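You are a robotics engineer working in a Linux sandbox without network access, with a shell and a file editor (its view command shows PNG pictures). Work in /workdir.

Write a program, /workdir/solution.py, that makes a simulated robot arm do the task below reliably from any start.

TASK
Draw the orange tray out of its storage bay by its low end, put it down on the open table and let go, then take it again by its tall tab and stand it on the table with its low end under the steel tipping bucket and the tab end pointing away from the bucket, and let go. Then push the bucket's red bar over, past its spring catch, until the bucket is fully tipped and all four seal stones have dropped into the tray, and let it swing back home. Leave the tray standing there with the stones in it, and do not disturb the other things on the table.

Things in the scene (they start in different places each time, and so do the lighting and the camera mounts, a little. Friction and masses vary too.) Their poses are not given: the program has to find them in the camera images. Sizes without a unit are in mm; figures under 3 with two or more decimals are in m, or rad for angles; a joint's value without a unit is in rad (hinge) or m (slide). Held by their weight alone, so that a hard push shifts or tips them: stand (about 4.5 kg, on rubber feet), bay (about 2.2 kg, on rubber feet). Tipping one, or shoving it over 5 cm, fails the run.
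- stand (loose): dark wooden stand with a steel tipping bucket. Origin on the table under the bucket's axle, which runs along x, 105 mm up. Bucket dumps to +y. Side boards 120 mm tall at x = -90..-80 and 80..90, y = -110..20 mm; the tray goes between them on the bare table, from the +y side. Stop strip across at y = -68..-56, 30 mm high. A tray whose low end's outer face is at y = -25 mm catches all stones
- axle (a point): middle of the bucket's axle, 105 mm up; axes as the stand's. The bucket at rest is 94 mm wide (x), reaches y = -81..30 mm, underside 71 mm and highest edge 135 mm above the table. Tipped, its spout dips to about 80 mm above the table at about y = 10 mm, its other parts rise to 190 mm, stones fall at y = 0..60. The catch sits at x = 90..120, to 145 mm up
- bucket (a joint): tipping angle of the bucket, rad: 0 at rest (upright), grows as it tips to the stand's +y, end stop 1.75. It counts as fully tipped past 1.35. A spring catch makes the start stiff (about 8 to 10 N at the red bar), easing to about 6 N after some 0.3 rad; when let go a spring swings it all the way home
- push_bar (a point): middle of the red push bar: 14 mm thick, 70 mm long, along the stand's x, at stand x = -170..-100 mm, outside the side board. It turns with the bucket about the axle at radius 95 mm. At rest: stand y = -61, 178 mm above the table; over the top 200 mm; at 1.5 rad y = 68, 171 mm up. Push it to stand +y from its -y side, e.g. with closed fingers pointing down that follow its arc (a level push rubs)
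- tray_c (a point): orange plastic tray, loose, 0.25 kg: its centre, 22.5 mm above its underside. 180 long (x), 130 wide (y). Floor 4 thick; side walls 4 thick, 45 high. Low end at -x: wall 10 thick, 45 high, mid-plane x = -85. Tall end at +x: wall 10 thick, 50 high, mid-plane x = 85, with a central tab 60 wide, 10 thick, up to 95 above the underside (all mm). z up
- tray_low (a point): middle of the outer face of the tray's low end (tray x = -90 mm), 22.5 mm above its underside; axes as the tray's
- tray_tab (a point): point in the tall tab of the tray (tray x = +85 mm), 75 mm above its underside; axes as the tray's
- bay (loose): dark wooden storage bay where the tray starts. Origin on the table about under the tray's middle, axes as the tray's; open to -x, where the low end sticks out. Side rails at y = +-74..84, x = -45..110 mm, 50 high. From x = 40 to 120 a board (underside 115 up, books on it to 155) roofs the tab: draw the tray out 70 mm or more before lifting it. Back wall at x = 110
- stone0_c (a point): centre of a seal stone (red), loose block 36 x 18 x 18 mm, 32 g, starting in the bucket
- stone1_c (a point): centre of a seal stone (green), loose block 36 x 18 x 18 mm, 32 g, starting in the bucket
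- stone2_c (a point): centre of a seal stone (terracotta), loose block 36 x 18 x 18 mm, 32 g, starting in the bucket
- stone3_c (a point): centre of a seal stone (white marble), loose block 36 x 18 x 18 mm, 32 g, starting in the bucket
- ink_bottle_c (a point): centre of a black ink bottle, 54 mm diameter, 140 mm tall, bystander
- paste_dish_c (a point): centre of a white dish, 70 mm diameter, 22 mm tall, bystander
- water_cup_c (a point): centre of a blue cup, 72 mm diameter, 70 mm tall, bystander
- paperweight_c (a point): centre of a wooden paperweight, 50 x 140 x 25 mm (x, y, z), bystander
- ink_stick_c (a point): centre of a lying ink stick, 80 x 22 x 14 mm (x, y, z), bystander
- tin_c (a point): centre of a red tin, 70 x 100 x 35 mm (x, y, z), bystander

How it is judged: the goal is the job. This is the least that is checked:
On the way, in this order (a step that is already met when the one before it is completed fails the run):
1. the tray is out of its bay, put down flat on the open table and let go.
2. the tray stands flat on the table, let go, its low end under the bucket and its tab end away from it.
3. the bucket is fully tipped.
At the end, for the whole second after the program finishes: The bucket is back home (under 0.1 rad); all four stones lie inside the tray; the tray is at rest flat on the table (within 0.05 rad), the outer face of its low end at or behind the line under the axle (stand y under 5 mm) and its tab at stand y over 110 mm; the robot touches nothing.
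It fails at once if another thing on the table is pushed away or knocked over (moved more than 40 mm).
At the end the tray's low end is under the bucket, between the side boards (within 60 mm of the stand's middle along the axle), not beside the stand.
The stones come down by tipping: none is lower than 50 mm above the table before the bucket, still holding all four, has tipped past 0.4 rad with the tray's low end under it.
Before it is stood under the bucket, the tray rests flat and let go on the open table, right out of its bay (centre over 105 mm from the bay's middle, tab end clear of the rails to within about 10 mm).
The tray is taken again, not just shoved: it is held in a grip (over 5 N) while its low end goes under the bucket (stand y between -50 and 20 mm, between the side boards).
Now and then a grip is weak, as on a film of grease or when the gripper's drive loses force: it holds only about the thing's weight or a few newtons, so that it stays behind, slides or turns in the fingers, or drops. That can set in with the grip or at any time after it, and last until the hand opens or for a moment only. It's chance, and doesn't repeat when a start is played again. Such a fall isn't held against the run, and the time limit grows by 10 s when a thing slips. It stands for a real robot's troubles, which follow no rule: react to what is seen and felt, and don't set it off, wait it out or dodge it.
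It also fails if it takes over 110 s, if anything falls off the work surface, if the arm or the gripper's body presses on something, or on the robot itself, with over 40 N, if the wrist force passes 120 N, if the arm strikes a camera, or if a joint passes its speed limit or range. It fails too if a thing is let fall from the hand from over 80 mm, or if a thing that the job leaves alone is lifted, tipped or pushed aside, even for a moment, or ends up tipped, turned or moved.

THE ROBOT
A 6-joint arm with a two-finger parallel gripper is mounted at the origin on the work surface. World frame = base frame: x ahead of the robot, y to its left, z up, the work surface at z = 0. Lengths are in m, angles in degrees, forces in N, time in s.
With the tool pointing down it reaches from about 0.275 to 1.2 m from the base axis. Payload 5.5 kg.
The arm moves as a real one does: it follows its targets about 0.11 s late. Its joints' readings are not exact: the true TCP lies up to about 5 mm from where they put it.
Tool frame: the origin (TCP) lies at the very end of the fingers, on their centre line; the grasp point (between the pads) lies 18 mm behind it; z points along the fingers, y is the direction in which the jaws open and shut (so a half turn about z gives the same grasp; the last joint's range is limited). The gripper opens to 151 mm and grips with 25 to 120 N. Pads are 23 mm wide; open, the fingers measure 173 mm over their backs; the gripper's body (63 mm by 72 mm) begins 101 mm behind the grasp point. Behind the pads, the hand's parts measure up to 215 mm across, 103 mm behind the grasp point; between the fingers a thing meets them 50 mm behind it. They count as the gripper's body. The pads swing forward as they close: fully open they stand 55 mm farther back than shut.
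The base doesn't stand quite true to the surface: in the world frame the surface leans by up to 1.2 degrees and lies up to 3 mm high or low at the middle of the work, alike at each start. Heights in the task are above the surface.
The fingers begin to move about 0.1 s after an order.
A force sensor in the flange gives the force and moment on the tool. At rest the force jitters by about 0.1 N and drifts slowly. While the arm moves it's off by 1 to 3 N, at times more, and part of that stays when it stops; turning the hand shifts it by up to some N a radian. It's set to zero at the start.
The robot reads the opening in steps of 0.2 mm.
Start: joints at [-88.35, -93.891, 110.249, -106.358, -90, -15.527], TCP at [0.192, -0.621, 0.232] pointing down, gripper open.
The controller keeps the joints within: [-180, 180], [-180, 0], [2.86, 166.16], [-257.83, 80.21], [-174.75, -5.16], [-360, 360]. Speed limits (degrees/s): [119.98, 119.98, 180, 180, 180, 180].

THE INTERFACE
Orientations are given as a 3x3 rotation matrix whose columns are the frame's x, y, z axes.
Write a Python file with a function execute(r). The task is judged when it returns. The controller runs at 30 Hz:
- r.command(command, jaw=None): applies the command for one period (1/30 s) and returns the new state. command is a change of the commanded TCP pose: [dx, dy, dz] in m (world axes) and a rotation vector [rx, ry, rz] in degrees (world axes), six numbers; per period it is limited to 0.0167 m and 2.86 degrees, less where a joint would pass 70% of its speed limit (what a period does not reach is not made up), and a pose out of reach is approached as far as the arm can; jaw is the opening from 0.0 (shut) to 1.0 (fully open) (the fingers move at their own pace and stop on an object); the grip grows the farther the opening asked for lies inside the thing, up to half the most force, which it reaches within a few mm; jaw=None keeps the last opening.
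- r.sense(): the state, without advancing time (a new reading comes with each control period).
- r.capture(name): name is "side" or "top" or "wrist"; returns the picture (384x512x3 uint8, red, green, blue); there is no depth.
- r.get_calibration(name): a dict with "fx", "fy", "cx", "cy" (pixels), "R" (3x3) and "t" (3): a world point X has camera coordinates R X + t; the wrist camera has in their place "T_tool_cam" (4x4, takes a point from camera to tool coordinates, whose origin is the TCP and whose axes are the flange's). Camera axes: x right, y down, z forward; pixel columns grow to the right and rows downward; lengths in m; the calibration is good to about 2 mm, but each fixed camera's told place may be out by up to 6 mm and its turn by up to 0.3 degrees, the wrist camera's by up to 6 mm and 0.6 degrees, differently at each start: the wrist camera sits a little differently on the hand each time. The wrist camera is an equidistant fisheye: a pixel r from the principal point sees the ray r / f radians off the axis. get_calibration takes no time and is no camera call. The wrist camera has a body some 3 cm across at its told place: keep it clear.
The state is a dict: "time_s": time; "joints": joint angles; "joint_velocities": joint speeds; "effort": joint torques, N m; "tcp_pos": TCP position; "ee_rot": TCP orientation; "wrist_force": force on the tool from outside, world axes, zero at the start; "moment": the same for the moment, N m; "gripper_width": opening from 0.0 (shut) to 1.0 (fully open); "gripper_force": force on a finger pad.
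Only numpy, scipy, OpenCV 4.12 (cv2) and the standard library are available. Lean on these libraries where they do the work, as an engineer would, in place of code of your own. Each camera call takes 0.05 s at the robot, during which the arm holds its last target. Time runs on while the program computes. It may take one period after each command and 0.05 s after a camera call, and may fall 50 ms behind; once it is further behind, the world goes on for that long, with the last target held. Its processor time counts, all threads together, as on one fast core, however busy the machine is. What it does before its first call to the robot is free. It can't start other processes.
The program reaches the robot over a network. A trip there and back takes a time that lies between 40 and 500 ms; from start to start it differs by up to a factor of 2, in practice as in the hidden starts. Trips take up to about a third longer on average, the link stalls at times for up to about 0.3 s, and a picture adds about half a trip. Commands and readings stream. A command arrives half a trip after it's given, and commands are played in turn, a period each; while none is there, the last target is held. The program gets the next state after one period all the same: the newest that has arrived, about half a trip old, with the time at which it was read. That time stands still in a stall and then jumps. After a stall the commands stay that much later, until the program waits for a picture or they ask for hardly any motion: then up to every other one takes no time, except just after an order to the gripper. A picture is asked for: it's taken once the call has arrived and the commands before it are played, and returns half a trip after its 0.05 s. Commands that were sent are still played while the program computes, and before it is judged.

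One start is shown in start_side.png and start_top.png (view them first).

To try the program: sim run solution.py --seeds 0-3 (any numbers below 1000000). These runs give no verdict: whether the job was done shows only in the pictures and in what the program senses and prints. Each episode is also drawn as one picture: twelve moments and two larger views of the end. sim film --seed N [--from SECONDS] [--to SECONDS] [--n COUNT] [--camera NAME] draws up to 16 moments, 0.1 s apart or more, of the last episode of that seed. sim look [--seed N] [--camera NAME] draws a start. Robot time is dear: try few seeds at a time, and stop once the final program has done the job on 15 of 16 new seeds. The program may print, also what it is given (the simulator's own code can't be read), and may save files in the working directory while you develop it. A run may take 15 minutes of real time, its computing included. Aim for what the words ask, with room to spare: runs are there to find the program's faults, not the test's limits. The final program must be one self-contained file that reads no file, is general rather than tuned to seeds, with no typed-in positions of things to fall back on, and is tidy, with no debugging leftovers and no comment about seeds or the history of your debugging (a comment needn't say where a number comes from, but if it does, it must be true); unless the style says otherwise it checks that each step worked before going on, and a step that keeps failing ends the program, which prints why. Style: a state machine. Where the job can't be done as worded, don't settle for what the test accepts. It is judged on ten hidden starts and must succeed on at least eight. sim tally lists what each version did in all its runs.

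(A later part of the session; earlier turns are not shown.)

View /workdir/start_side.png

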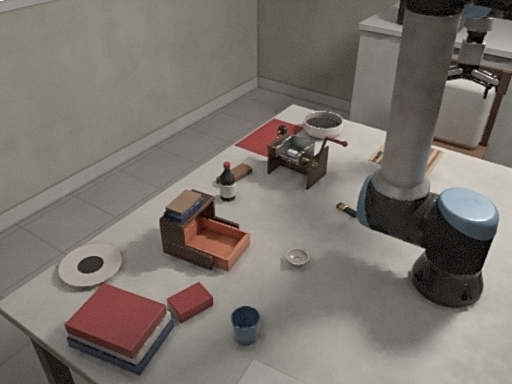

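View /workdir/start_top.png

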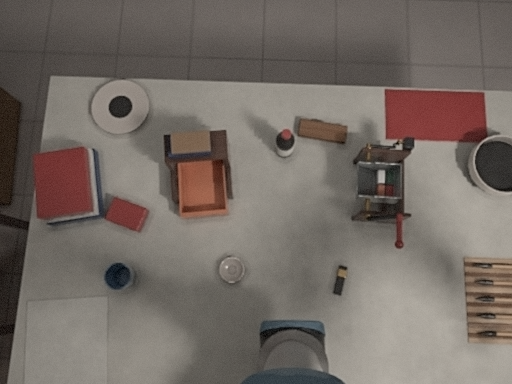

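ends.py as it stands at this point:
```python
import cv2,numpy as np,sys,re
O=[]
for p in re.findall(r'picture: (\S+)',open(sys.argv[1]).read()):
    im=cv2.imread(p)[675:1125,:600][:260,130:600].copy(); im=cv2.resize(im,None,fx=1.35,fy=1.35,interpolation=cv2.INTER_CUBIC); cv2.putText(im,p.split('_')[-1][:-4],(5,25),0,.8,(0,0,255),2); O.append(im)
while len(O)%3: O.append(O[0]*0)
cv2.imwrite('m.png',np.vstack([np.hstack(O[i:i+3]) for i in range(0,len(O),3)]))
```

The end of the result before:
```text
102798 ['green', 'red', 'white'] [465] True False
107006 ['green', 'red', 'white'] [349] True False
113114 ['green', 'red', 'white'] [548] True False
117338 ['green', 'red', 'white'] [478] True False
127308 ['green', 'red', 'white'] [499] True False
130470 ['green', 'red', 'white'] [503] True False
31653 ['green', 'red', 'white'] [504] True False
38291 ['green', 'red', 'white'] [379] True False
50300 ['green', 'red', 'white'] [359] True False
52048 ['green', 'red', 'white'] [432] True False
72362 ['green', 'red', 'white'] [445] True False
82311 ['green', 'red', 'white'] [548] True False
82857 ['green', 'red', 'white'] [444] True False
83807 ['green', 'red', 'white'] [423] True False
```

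```bash
cd /workdir; sim run solution.py --seeds 400-407 > o4.txt; grep -E "^seed.*(ran|fail)|peaks|failed|giving|done|Error|Trace" o4.txt; grep -B1 "done\|giving" o4.txt | grep "low end"; python3 ends.py o4.txt
```

View /workdir/m.png

```text
seed 400: ran (54.56 s, 2.9 s of it while the program computed)
  peaks (forces smoothed over 0.04 s; joint_speed as a share of its limit): {'wrist_N': 19.37, 'joint_speed': 0.42}
      53.0 s  done: the bucket is empty and home, the tray stands under it with stones in it
seed 401: ran (54.8 s, 2.71 s of it while the program computed)
  peaks (forces smoothed over 0.04 s; joint_speed as a share of its limit): {'wrist_N': 12.08, 'joint_speed': 0.43}
      53.4 s  done: the bucket is empty and home, the tray stands under it with stones in it
seed 402: ran (56.02 s, 1.02 s of it while the program computed)
  peaks (forces smoothed over 0.04 s; joint_speed as a share of its limit): {'wrist_N': 11.75, 'joint_speed': 0.42}
      54.6 s  done: the bucket is empty and home, the tray stands under it with stones in it
seed 403: ran (57.29 s, 3.16 s of it while the program computed)
  peaks (forces smoothed over 0.04 s; joint_speed as a share of its limit): {'wrist_N': 13.68, 'joint_speed': 0.44}
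      55.7 s  done: the bucket is empty and home, the tray stands under it with stones in it
seed 404: ran (53.59 s, 1.38 s of it while the program computed)
  peaks (forces smoothed over 0.04 s; joint_speed as a share of its limit): {'wrist_N': 12.82, 'joint_speed': 0.44}
      52.0 s  done: the bucket is empty and home, the tray stands under it with stones in it
seed 405: ran (54.96 s, 2.63 s of it while the program computed)
  peaks (forces smoothed over 0.04 s; joint_speed as a share of its limit): {'wrist_N': 14.33, 'joint_speed': 0.43}
      53.4 s  done: the bucket is empty and home, the tray stands under it with stones in it
seed 406: ran (68.24 s, 1.82 s of it while the program computed)
  peaks (forces smoothed over 0.04 s; joint_speed as a share of its limit): {'wrist_N': 22.8, 'joint_speed': 0.44}
      14.3 s  draw_out failed: the tray has slid or turned in the fingers
      66.7 s  done: the bucket is empty and home, the tray stands under it with stones in it
seed 407: ran (55.8 s, 2.53 s of it while the program computed)
  peaks (forces smoothed over 0.04 s; joint_speed as a share of its limit): {'wrist_N': 11.09, 'joint_speed': 0.45}
      54.2 s  done: the bucket is empty and home, the tray stands under it with stones in it
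      53.0 s  low end at stand x -1 mm, y -36 mm, turned -0.0 deg
      53.4 s  low end at stand x 4 mm, y -31 mm, turned 1.1 deg
      54.6 s  low end at stand x -3 mm, y -33 mm, turned -0.4 deg
      55.7 s  low end at stand x -0 mm, y -39 mm, turned 0.0 deg
      52.0 s  low end at stand x -1 mm, y -40 mm, turned -0.0 deg
      53.4 s  low end at stand x -2 mm, y -37 mm, turned -0.5 deg
      66.7 s  low end at stand x -0 mm, y -36 mm, turned 0.5 deg
      54.2 s  low end at stand x 0 mm, y -33 mm, turned 0.2 deg
```

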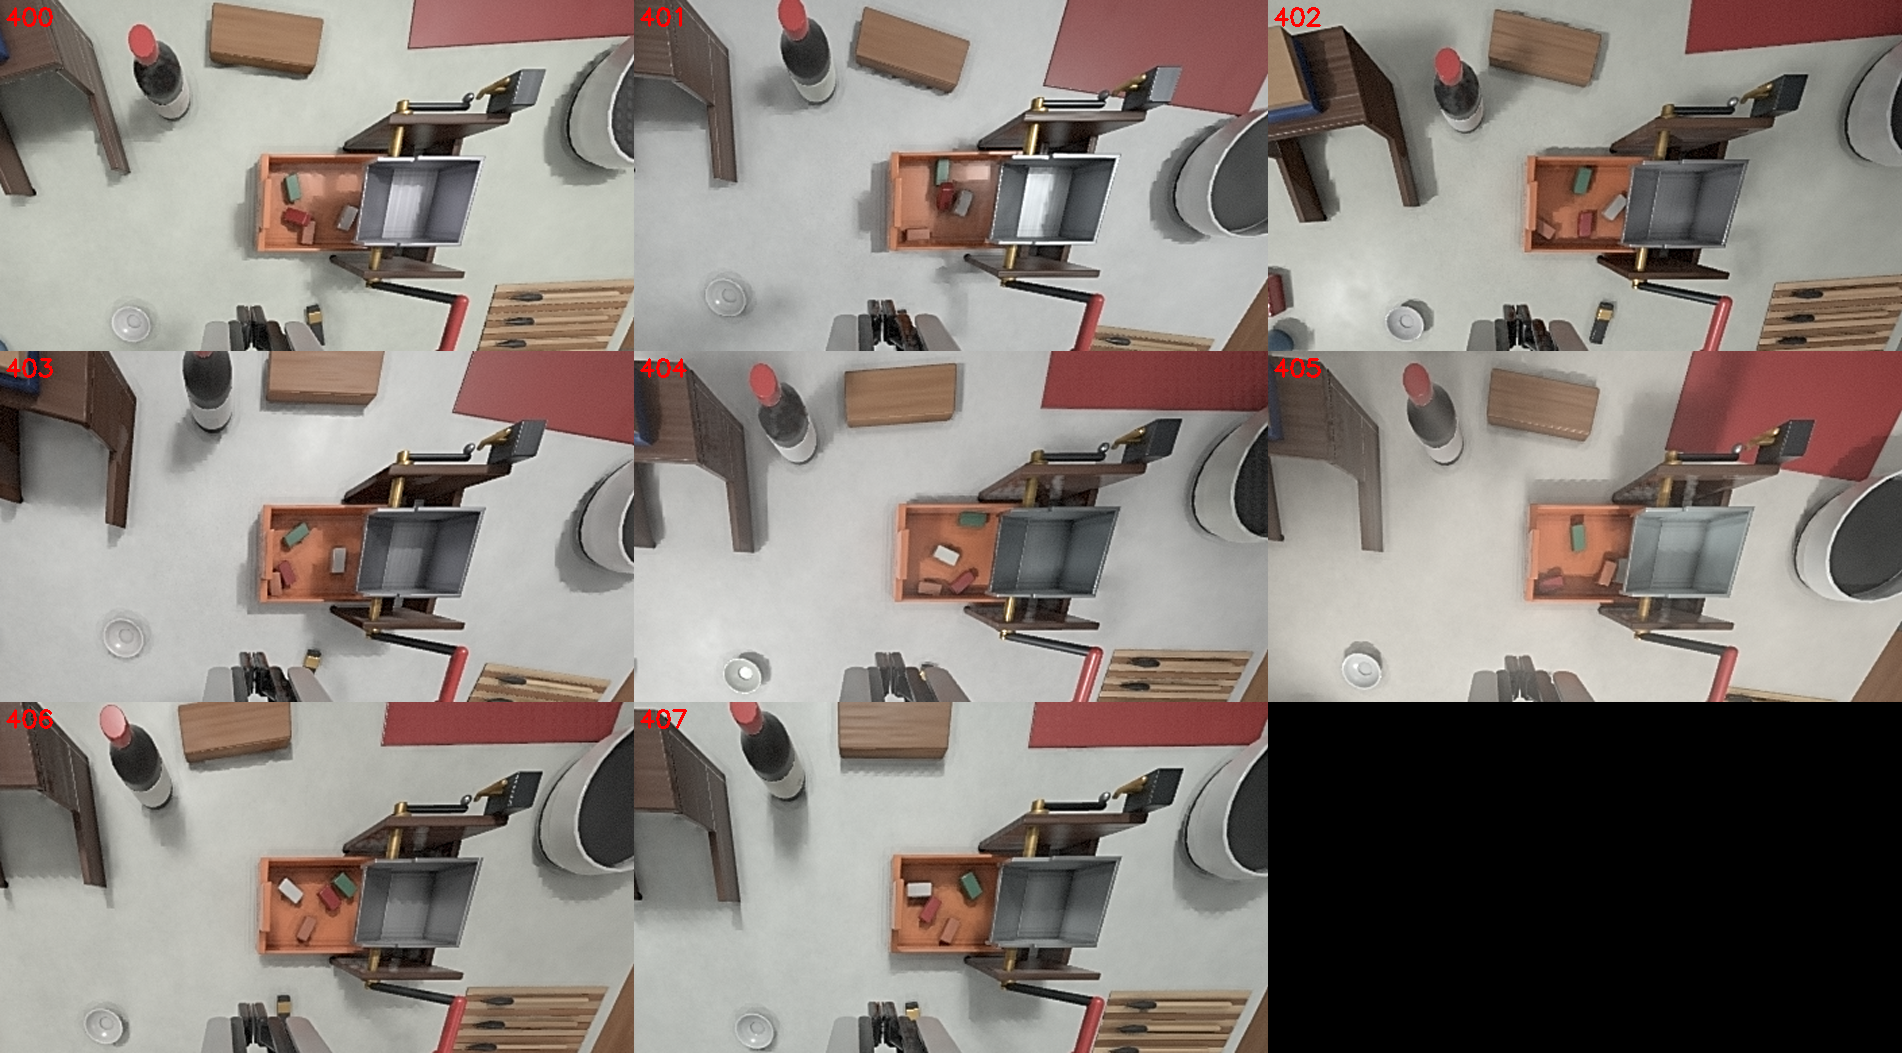

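```bash
cd /workdir; sim film --seed 405 --from 51.5 --to 54.5 --n 4 --camera wrist | tee f.txt; cp $(awk '{print $2}' f.txt) a.png; sim film --seed 406 --from 12 --to 22 --n 8 --camera wrist | tee f.txt; cp $(awk '{print $2}' f.txt) b.png; sim run solution.py --seeds 408-415 > o5.txt; grep -E "^seed.*(ran|fail)|peaks|failed|giving|done|Error|Trace" o5.txt; grep -B1 "done\|giving" o5.txt | grep "low end"; python3 ends.py o5.txt
```

View /workdir/a.png

View /workdir/b.png

View /workdir/m.png

```text
picture: /workdir/pics/part_2_405.png
picture: /workdir/pics/part_3_406.png
seed 408: ran (55.65 s, 2.52 s of it while the program computed)
  peaks (forces smoothed over 0.04 s; joint_speed as a share of its limit): {'wrist_N': 11.78, 'joint_speed': 0.37}
      54.1 s  done: the bucket is empty and home, the tray stands under it with stones in it
seed 409: ran (53.41 s, 0.95 s of it while the program computed)
  peaks (forces smoothed over 0.04 s; joint_speed as a share of its limit): {'wrist_N': 12.93, 'joint_speed': 0.43}
      52.1 s  done: the bucket is empty and home, the tray stands under it with stones in it
seed 410: ran (65.15 s, 1.2 s of it while the program computed)
  peaks (forces smoothed over 0.04 s; joint_speed as a share of its limit): {'wrist_N': 11.34, 'joint_speed': 0.43}
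      30.3 s  insert failed: the grip has gone weak
      63.7 s  done: the bucket is empty and home, the tray stands under it with stones in it
seed 411: ran (53.53 s, 1.4 s of it while the program computed)
  peaks (forces smoothed over 0.04 s; joint_speed as a share of its limit): {'wrist_N': 11.55, 'joint_speed': 0.42}
      52.0 s  done: the bucket is empty and home, the tray stands under it with stones in it
seed 412: ran (56.8 s, 1.39 s of it while the program computed)
  peaks (forces smoothed over 0.04 s; joint_speed as a share of its limit): {'wrist_N': 11.16, 'joint_speed': 0.46}
      55.4 s  done: the bucket is empty and home, the tray stands under it with stones in it
seed 413: ran (56.62 s, 2.91 s of it while the program computed)
  peaks (forces smoothed over 0.04 s; joint_speed as a share of its limit): {'wrist_N': 12.33, 'joint_speed': 0.46}
      55.0 s  done: the bucket is empty and home, the tray stands under it with stones in it
seed 414: ran (55.53 s, 1.32 s of it while the program computed)
  peaks (forces smoothed over 0.04 s; joint_speed as a share of its limit): {'wrist_N': 11.79, 'joint_speed': 0.44}
      54.1 s  done: the bucket is empty and home, the tray stands under it with stones in it
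seed 415: ran (57.19 s, 1.56 s of it while the program computed)
  peaks (forces smoothed over 0.04 s; joint_speed as a share of its limit): {'wrist_N': 11.09, 'joint_speed': 0.43}
      55.6 s  done: the bucket is empty and home, the tray stands under it with stones in it
      54.1 s  low end at stand x 1 mm, y -25 mm, turned 0.1 deg
      52.1 s  low end at stand x -0 mm, y -34 mm, turned 0.0 deg
      63.7 s  low end at stand x -3 mm, y -34 mm, turned -0.2 deg
      52.0 s  low end at stand x -0 mm, y -32 mm, turned -0.0 deg
      55.4 s  low end at stand x -2 mm, y -30 mm, turned -0.5 deg
      55.0 s  low end at stand x -4 mm, y -32 mm, turned -0.2 deg
      54.1 s  low end at stand x -1 mm, y -31 mm, turned 0.0 deg
      55.6 s  low end at stand x -3 mm, y -33 mm, turned -0.0 deg
```

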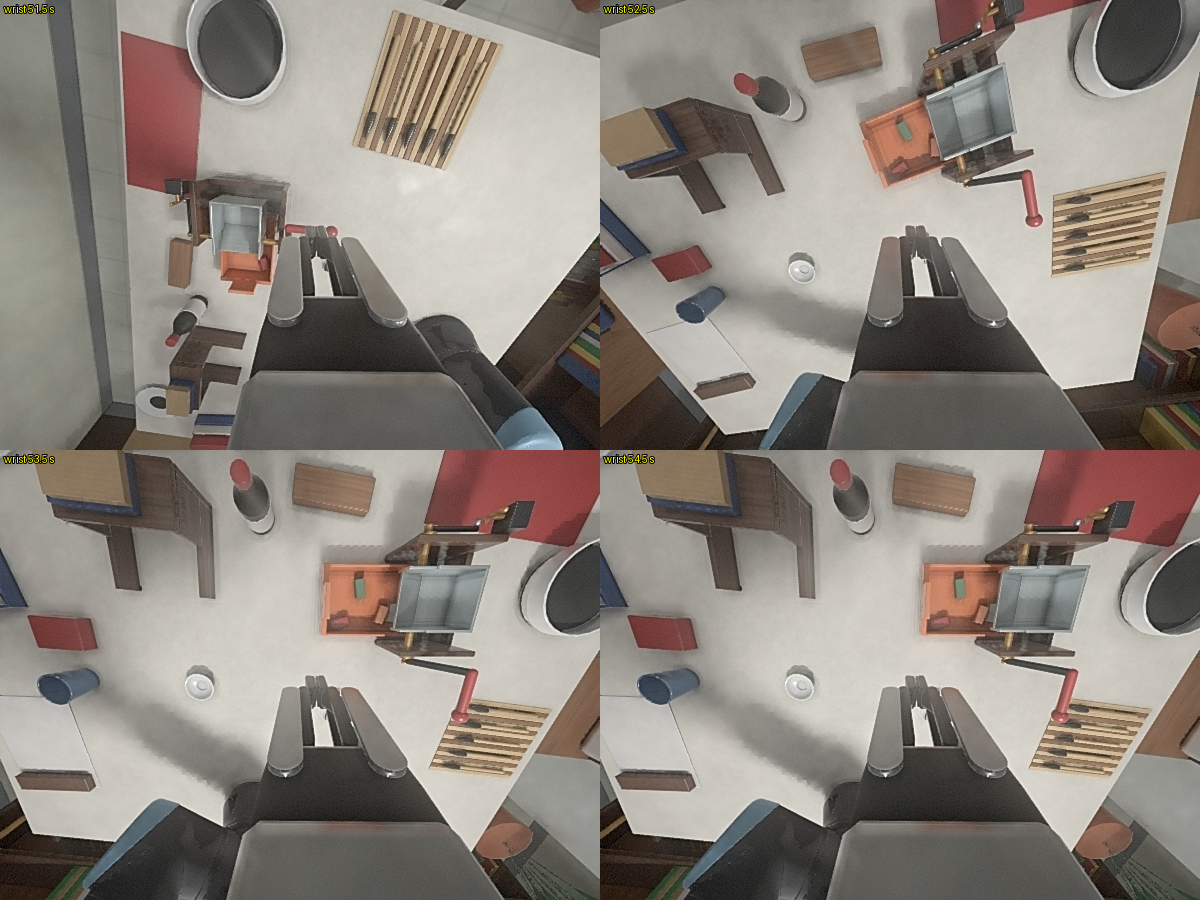

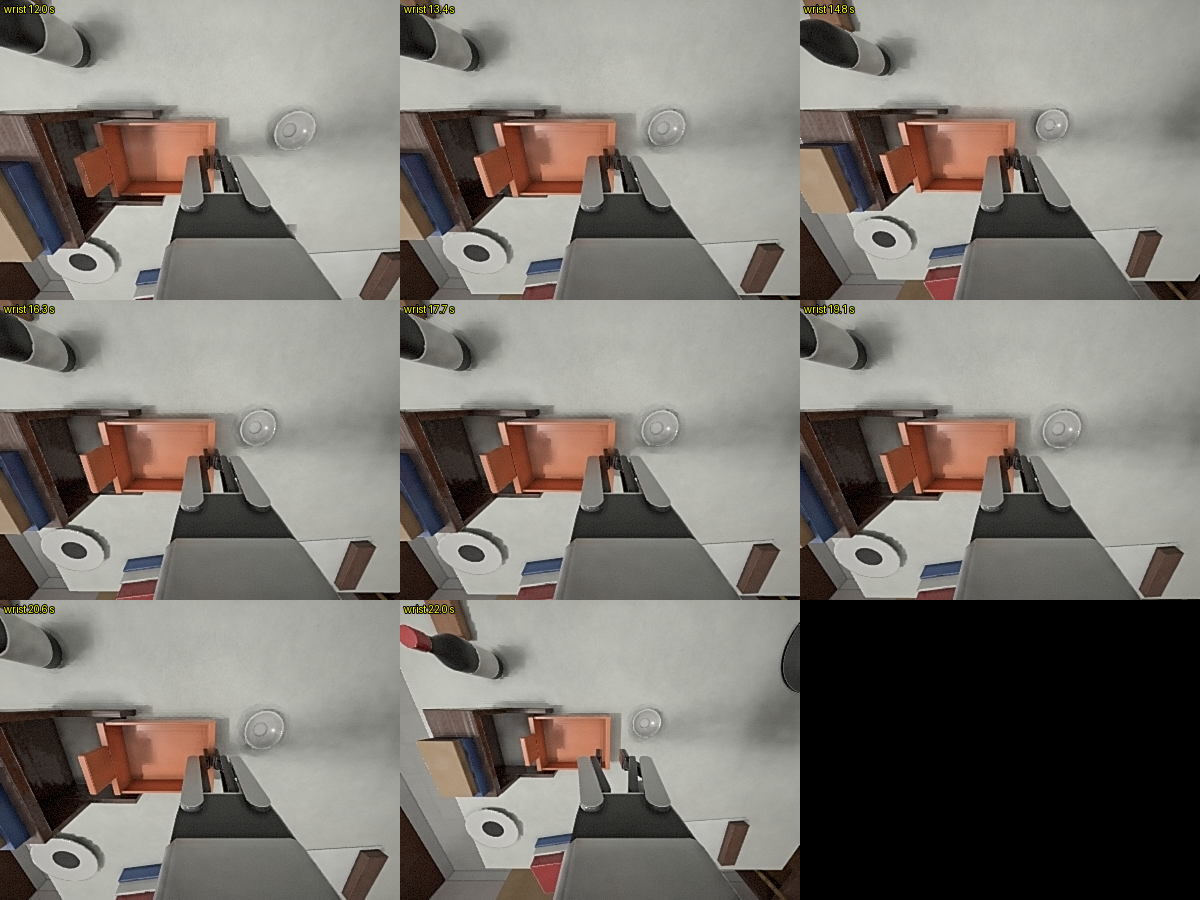

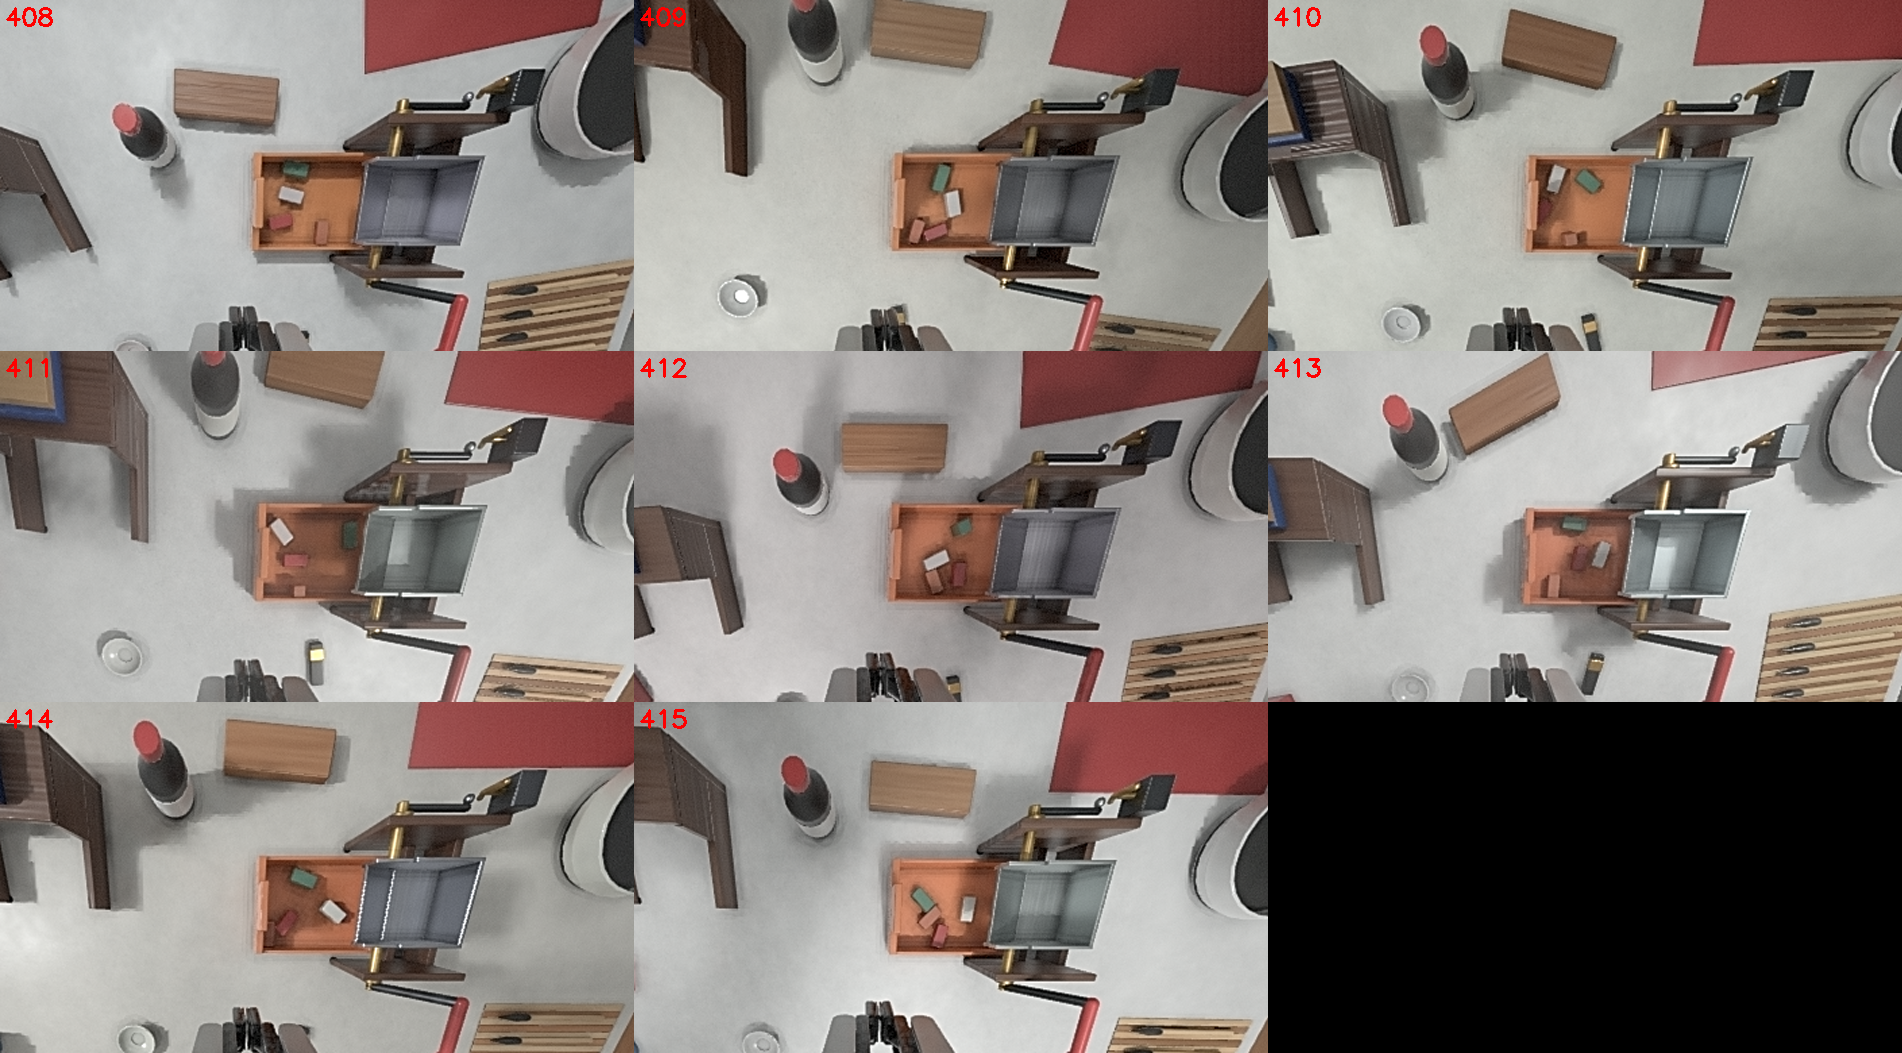

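```bash
cd /workdir; g(){ cp $(sim film --seed $1 --from $2 --to $3 --n 4 --camera $4 | awk '{print $2}') $5; }; g 405 49 54.5 side a.png; g 405 52.6 53.4 wrist b.png; g 414 52.9 53.5 wrist c.png; python3 - <<'E'
import cv2,numpy as np
z=lambda f,y,x,h,w:cv2.resize(cv2.imread(f)[y:y+h,x:x+w],(600,450),interpolation=cv2.INTER_CUBIC)
cv2.imwrite('m.png',np.vstack([np.hstack([z('a.png',120,260,120,160),z('b.png',540,900,120,160),z('b.png',90,880,120,160)]),np.hstack([z('c.png',80,230,150,200),z('c.png',80,850,150,200),z('c.png',520,260,150,200)])]))
import re
O=[]
for p in re.findall(r'picture: (\S+)',open('o4.txt').read()+open('o5.txt').read()):
    im=cv2.imread(p); a=im[:225,:300]; b=im[450:675,900:1200]; d=cv2.absdiff(cv2.GaussianBlur(a,(0,0),1),cv2.GaussianBlur(b,(0,0),1)).max(2)
    o=b.copy(); o[d>22]=(0,255,0); O.append(cv2.resize(o[50:,30:270],None,fx=2,fy=2))
cv2.imwrite('m2.png',np.vstack([np.hstack(O[i:i+4]) for i in range(0,16,4)]))
E
sim tally | tail -30; awk 'length>104' solution.py; grep -n -i "seed\|pickle\|open(" solution.py
```

View /workdir/m.png

View /workdir/m2.png

```text
versions 1-5: 55 runs
version 6, dev.py: 1 runs, on seeds 4; peak wrist force 19 N, highest fall 52 mm, largest shift of a thing to be left alone 0 mm
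version 7, dev.py: 4 runs, on seeds 0-3; peak wrist force 12 N, highest fall 67 mm, largest shift of a thing to be left alone 0 mm
version 8, dev.py: 1 runs, on seeds 5; peak wrist force 90 N, highest fall 44 mm, largest shift of a thing to be left alone 22 mm
version 9, dev.py: 1 runs, on seeds 6; peak wrist force 15 N, highest fall 42 mm, largest shift of a thing to be left alone 0 mm
version 10, dev.py: 1 runs, on seeds 7; peak wrist force 14 N, highest fall 42 mm, largest shift of a thing to be left alone 0 mm
version 11, dev.py: 2 runs, on seeds 8-9; peak wrist force 18 N, highest fall 52 mm, largest shift of a thing to be left alone 29 mm
version 12, dev.py: 1 runs, on seeds 10; peak wrist force 13 N, highest fall 42 mm, largest shift of a thing to be left alone 0 mm
version 13, solution.py: 6 runs, on seeds 100-105; peak wrist force 24 N, highest fall 50 mm, largest shift of a thing to be left alone 0 mm
version 14, dev.py: 3 runs, on seeds 100,102,201; peak wrist force 12 N, highest fall 49 mm, largest shift of a thing to be left alone 0 mm
version 15, solution.py: 8 runs, on seeds 200-207; peak wrist force 13 N, highest fall 64 mm, largest shift of a thing to be left alone 0 mm
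version 16, solution.py: 8 runs, on seeds 300-307; peak wrist force 13 N, highest fall 52 mm, largest shift of a thing to be left alone 0 mm
version 17, solution.py as it stands: 16 runs, on seeds 400-415; peak wrist force 23 N, highest fall 65 mm, largest shift of a thing to be left alone 0 mm
```

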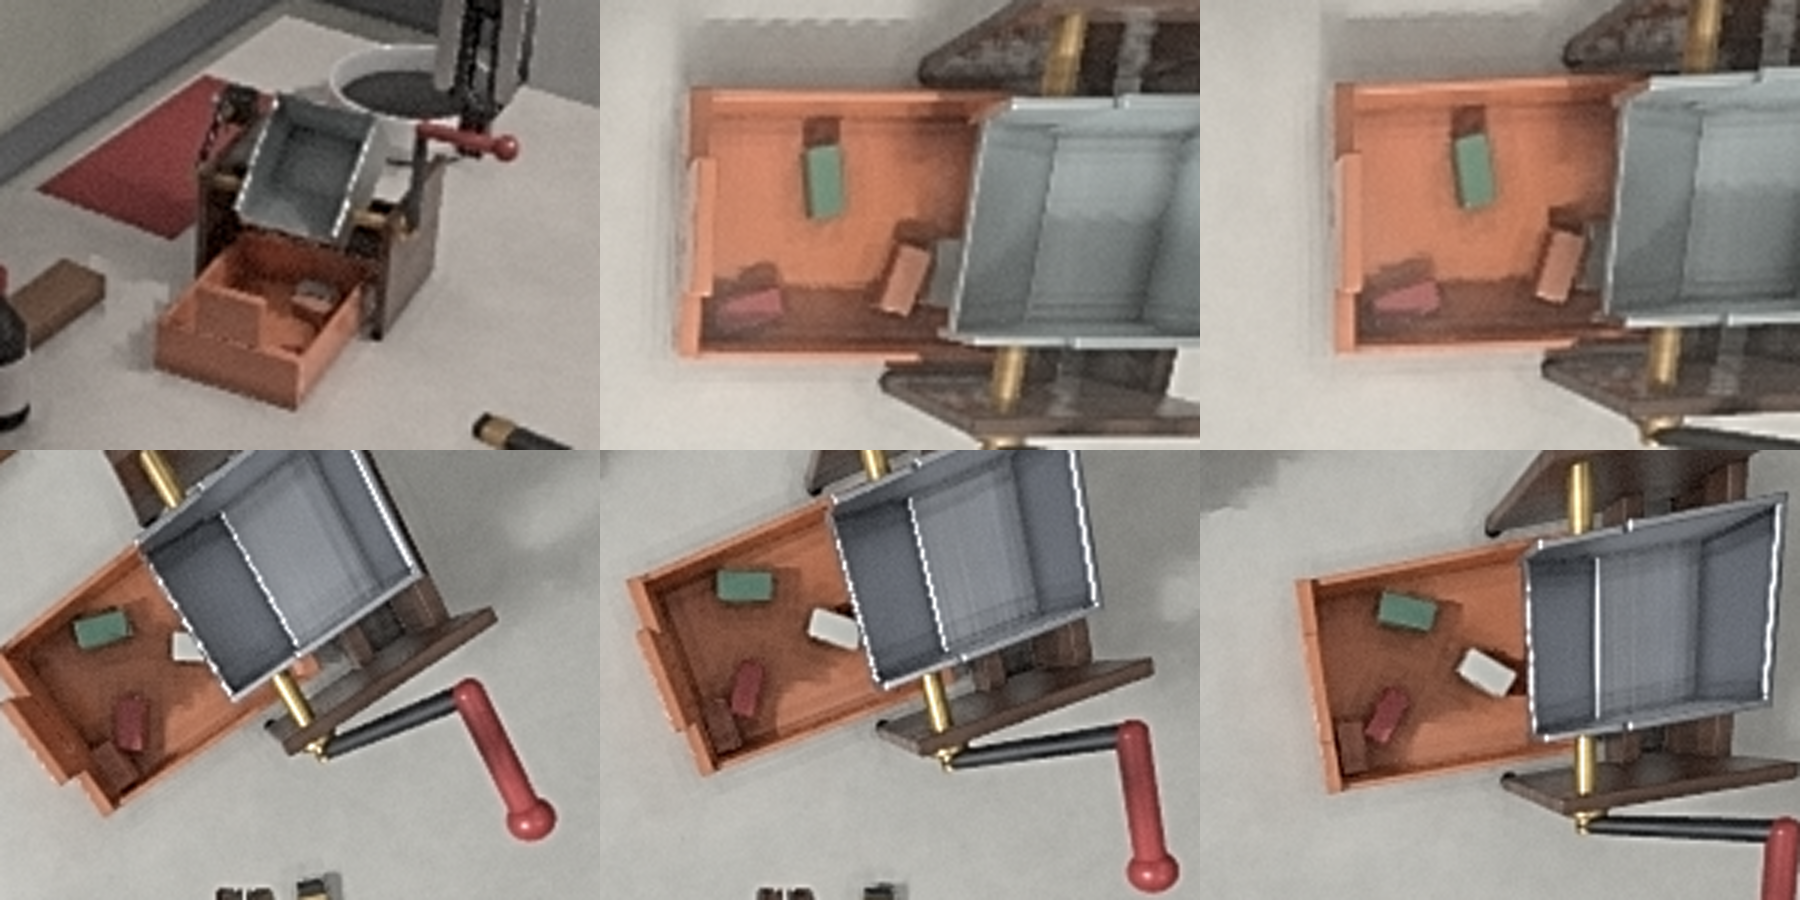

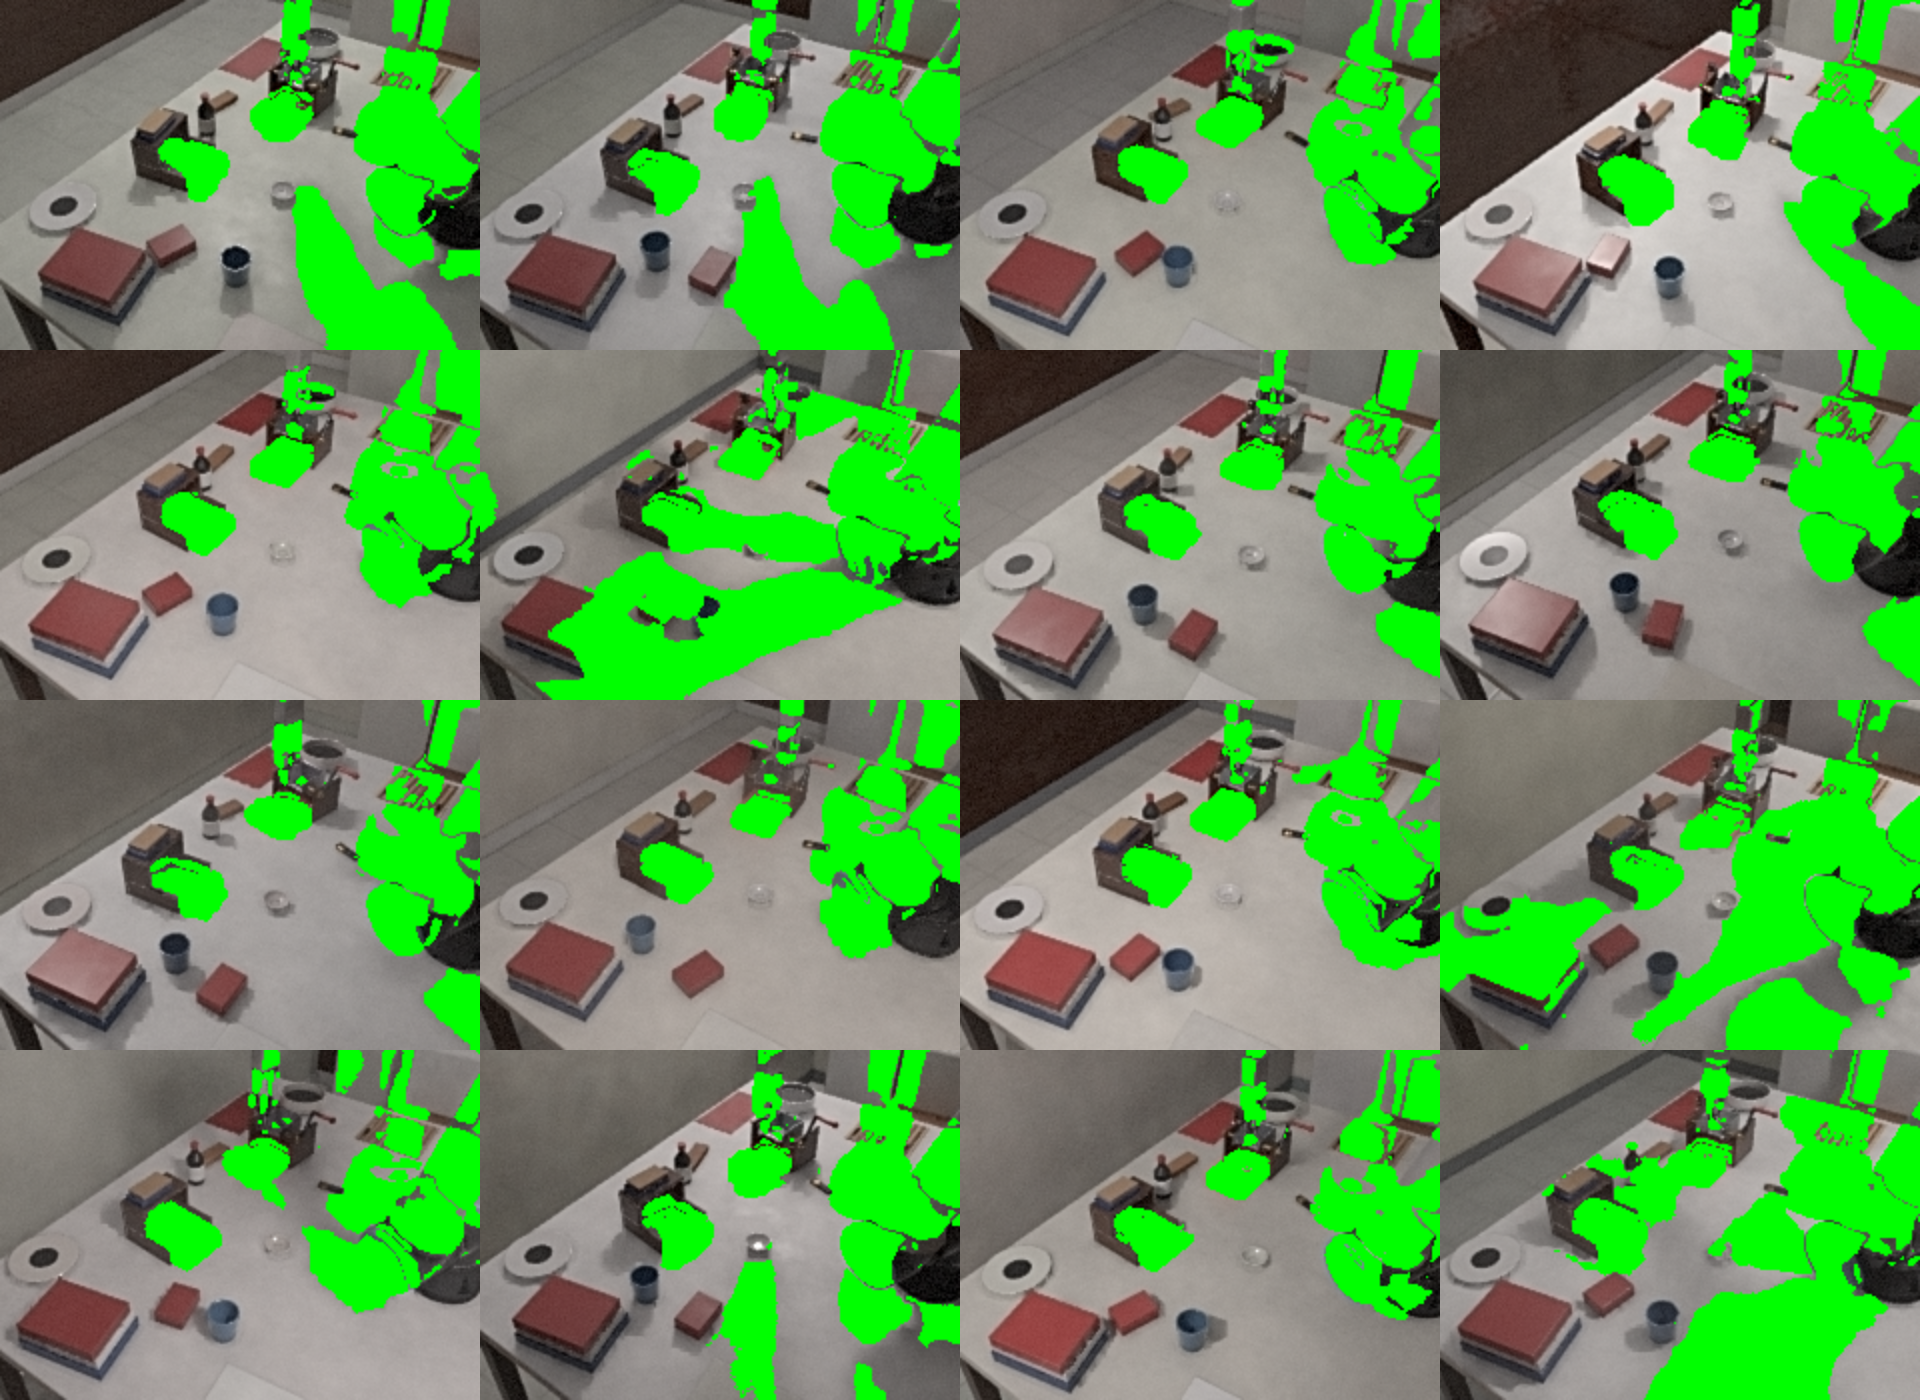

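```bash
cd /workdir; mkdir -p scratch; for f in *; do case $f in solution.py|start_side.png|start_top.png|pics|scratch) ;; *) mv "$f" scratch/;; esac; done; ls; sim tally | tail -1
```

```text
pics
scratch
solution.py
start_side.png
start_top.png
version 17, solution.py as it stands: 16 runs, on seeds 400-415; peak wrist force 23 N, highest fall 65 mm, largest shift of a thing to be left alone 0 mm
```

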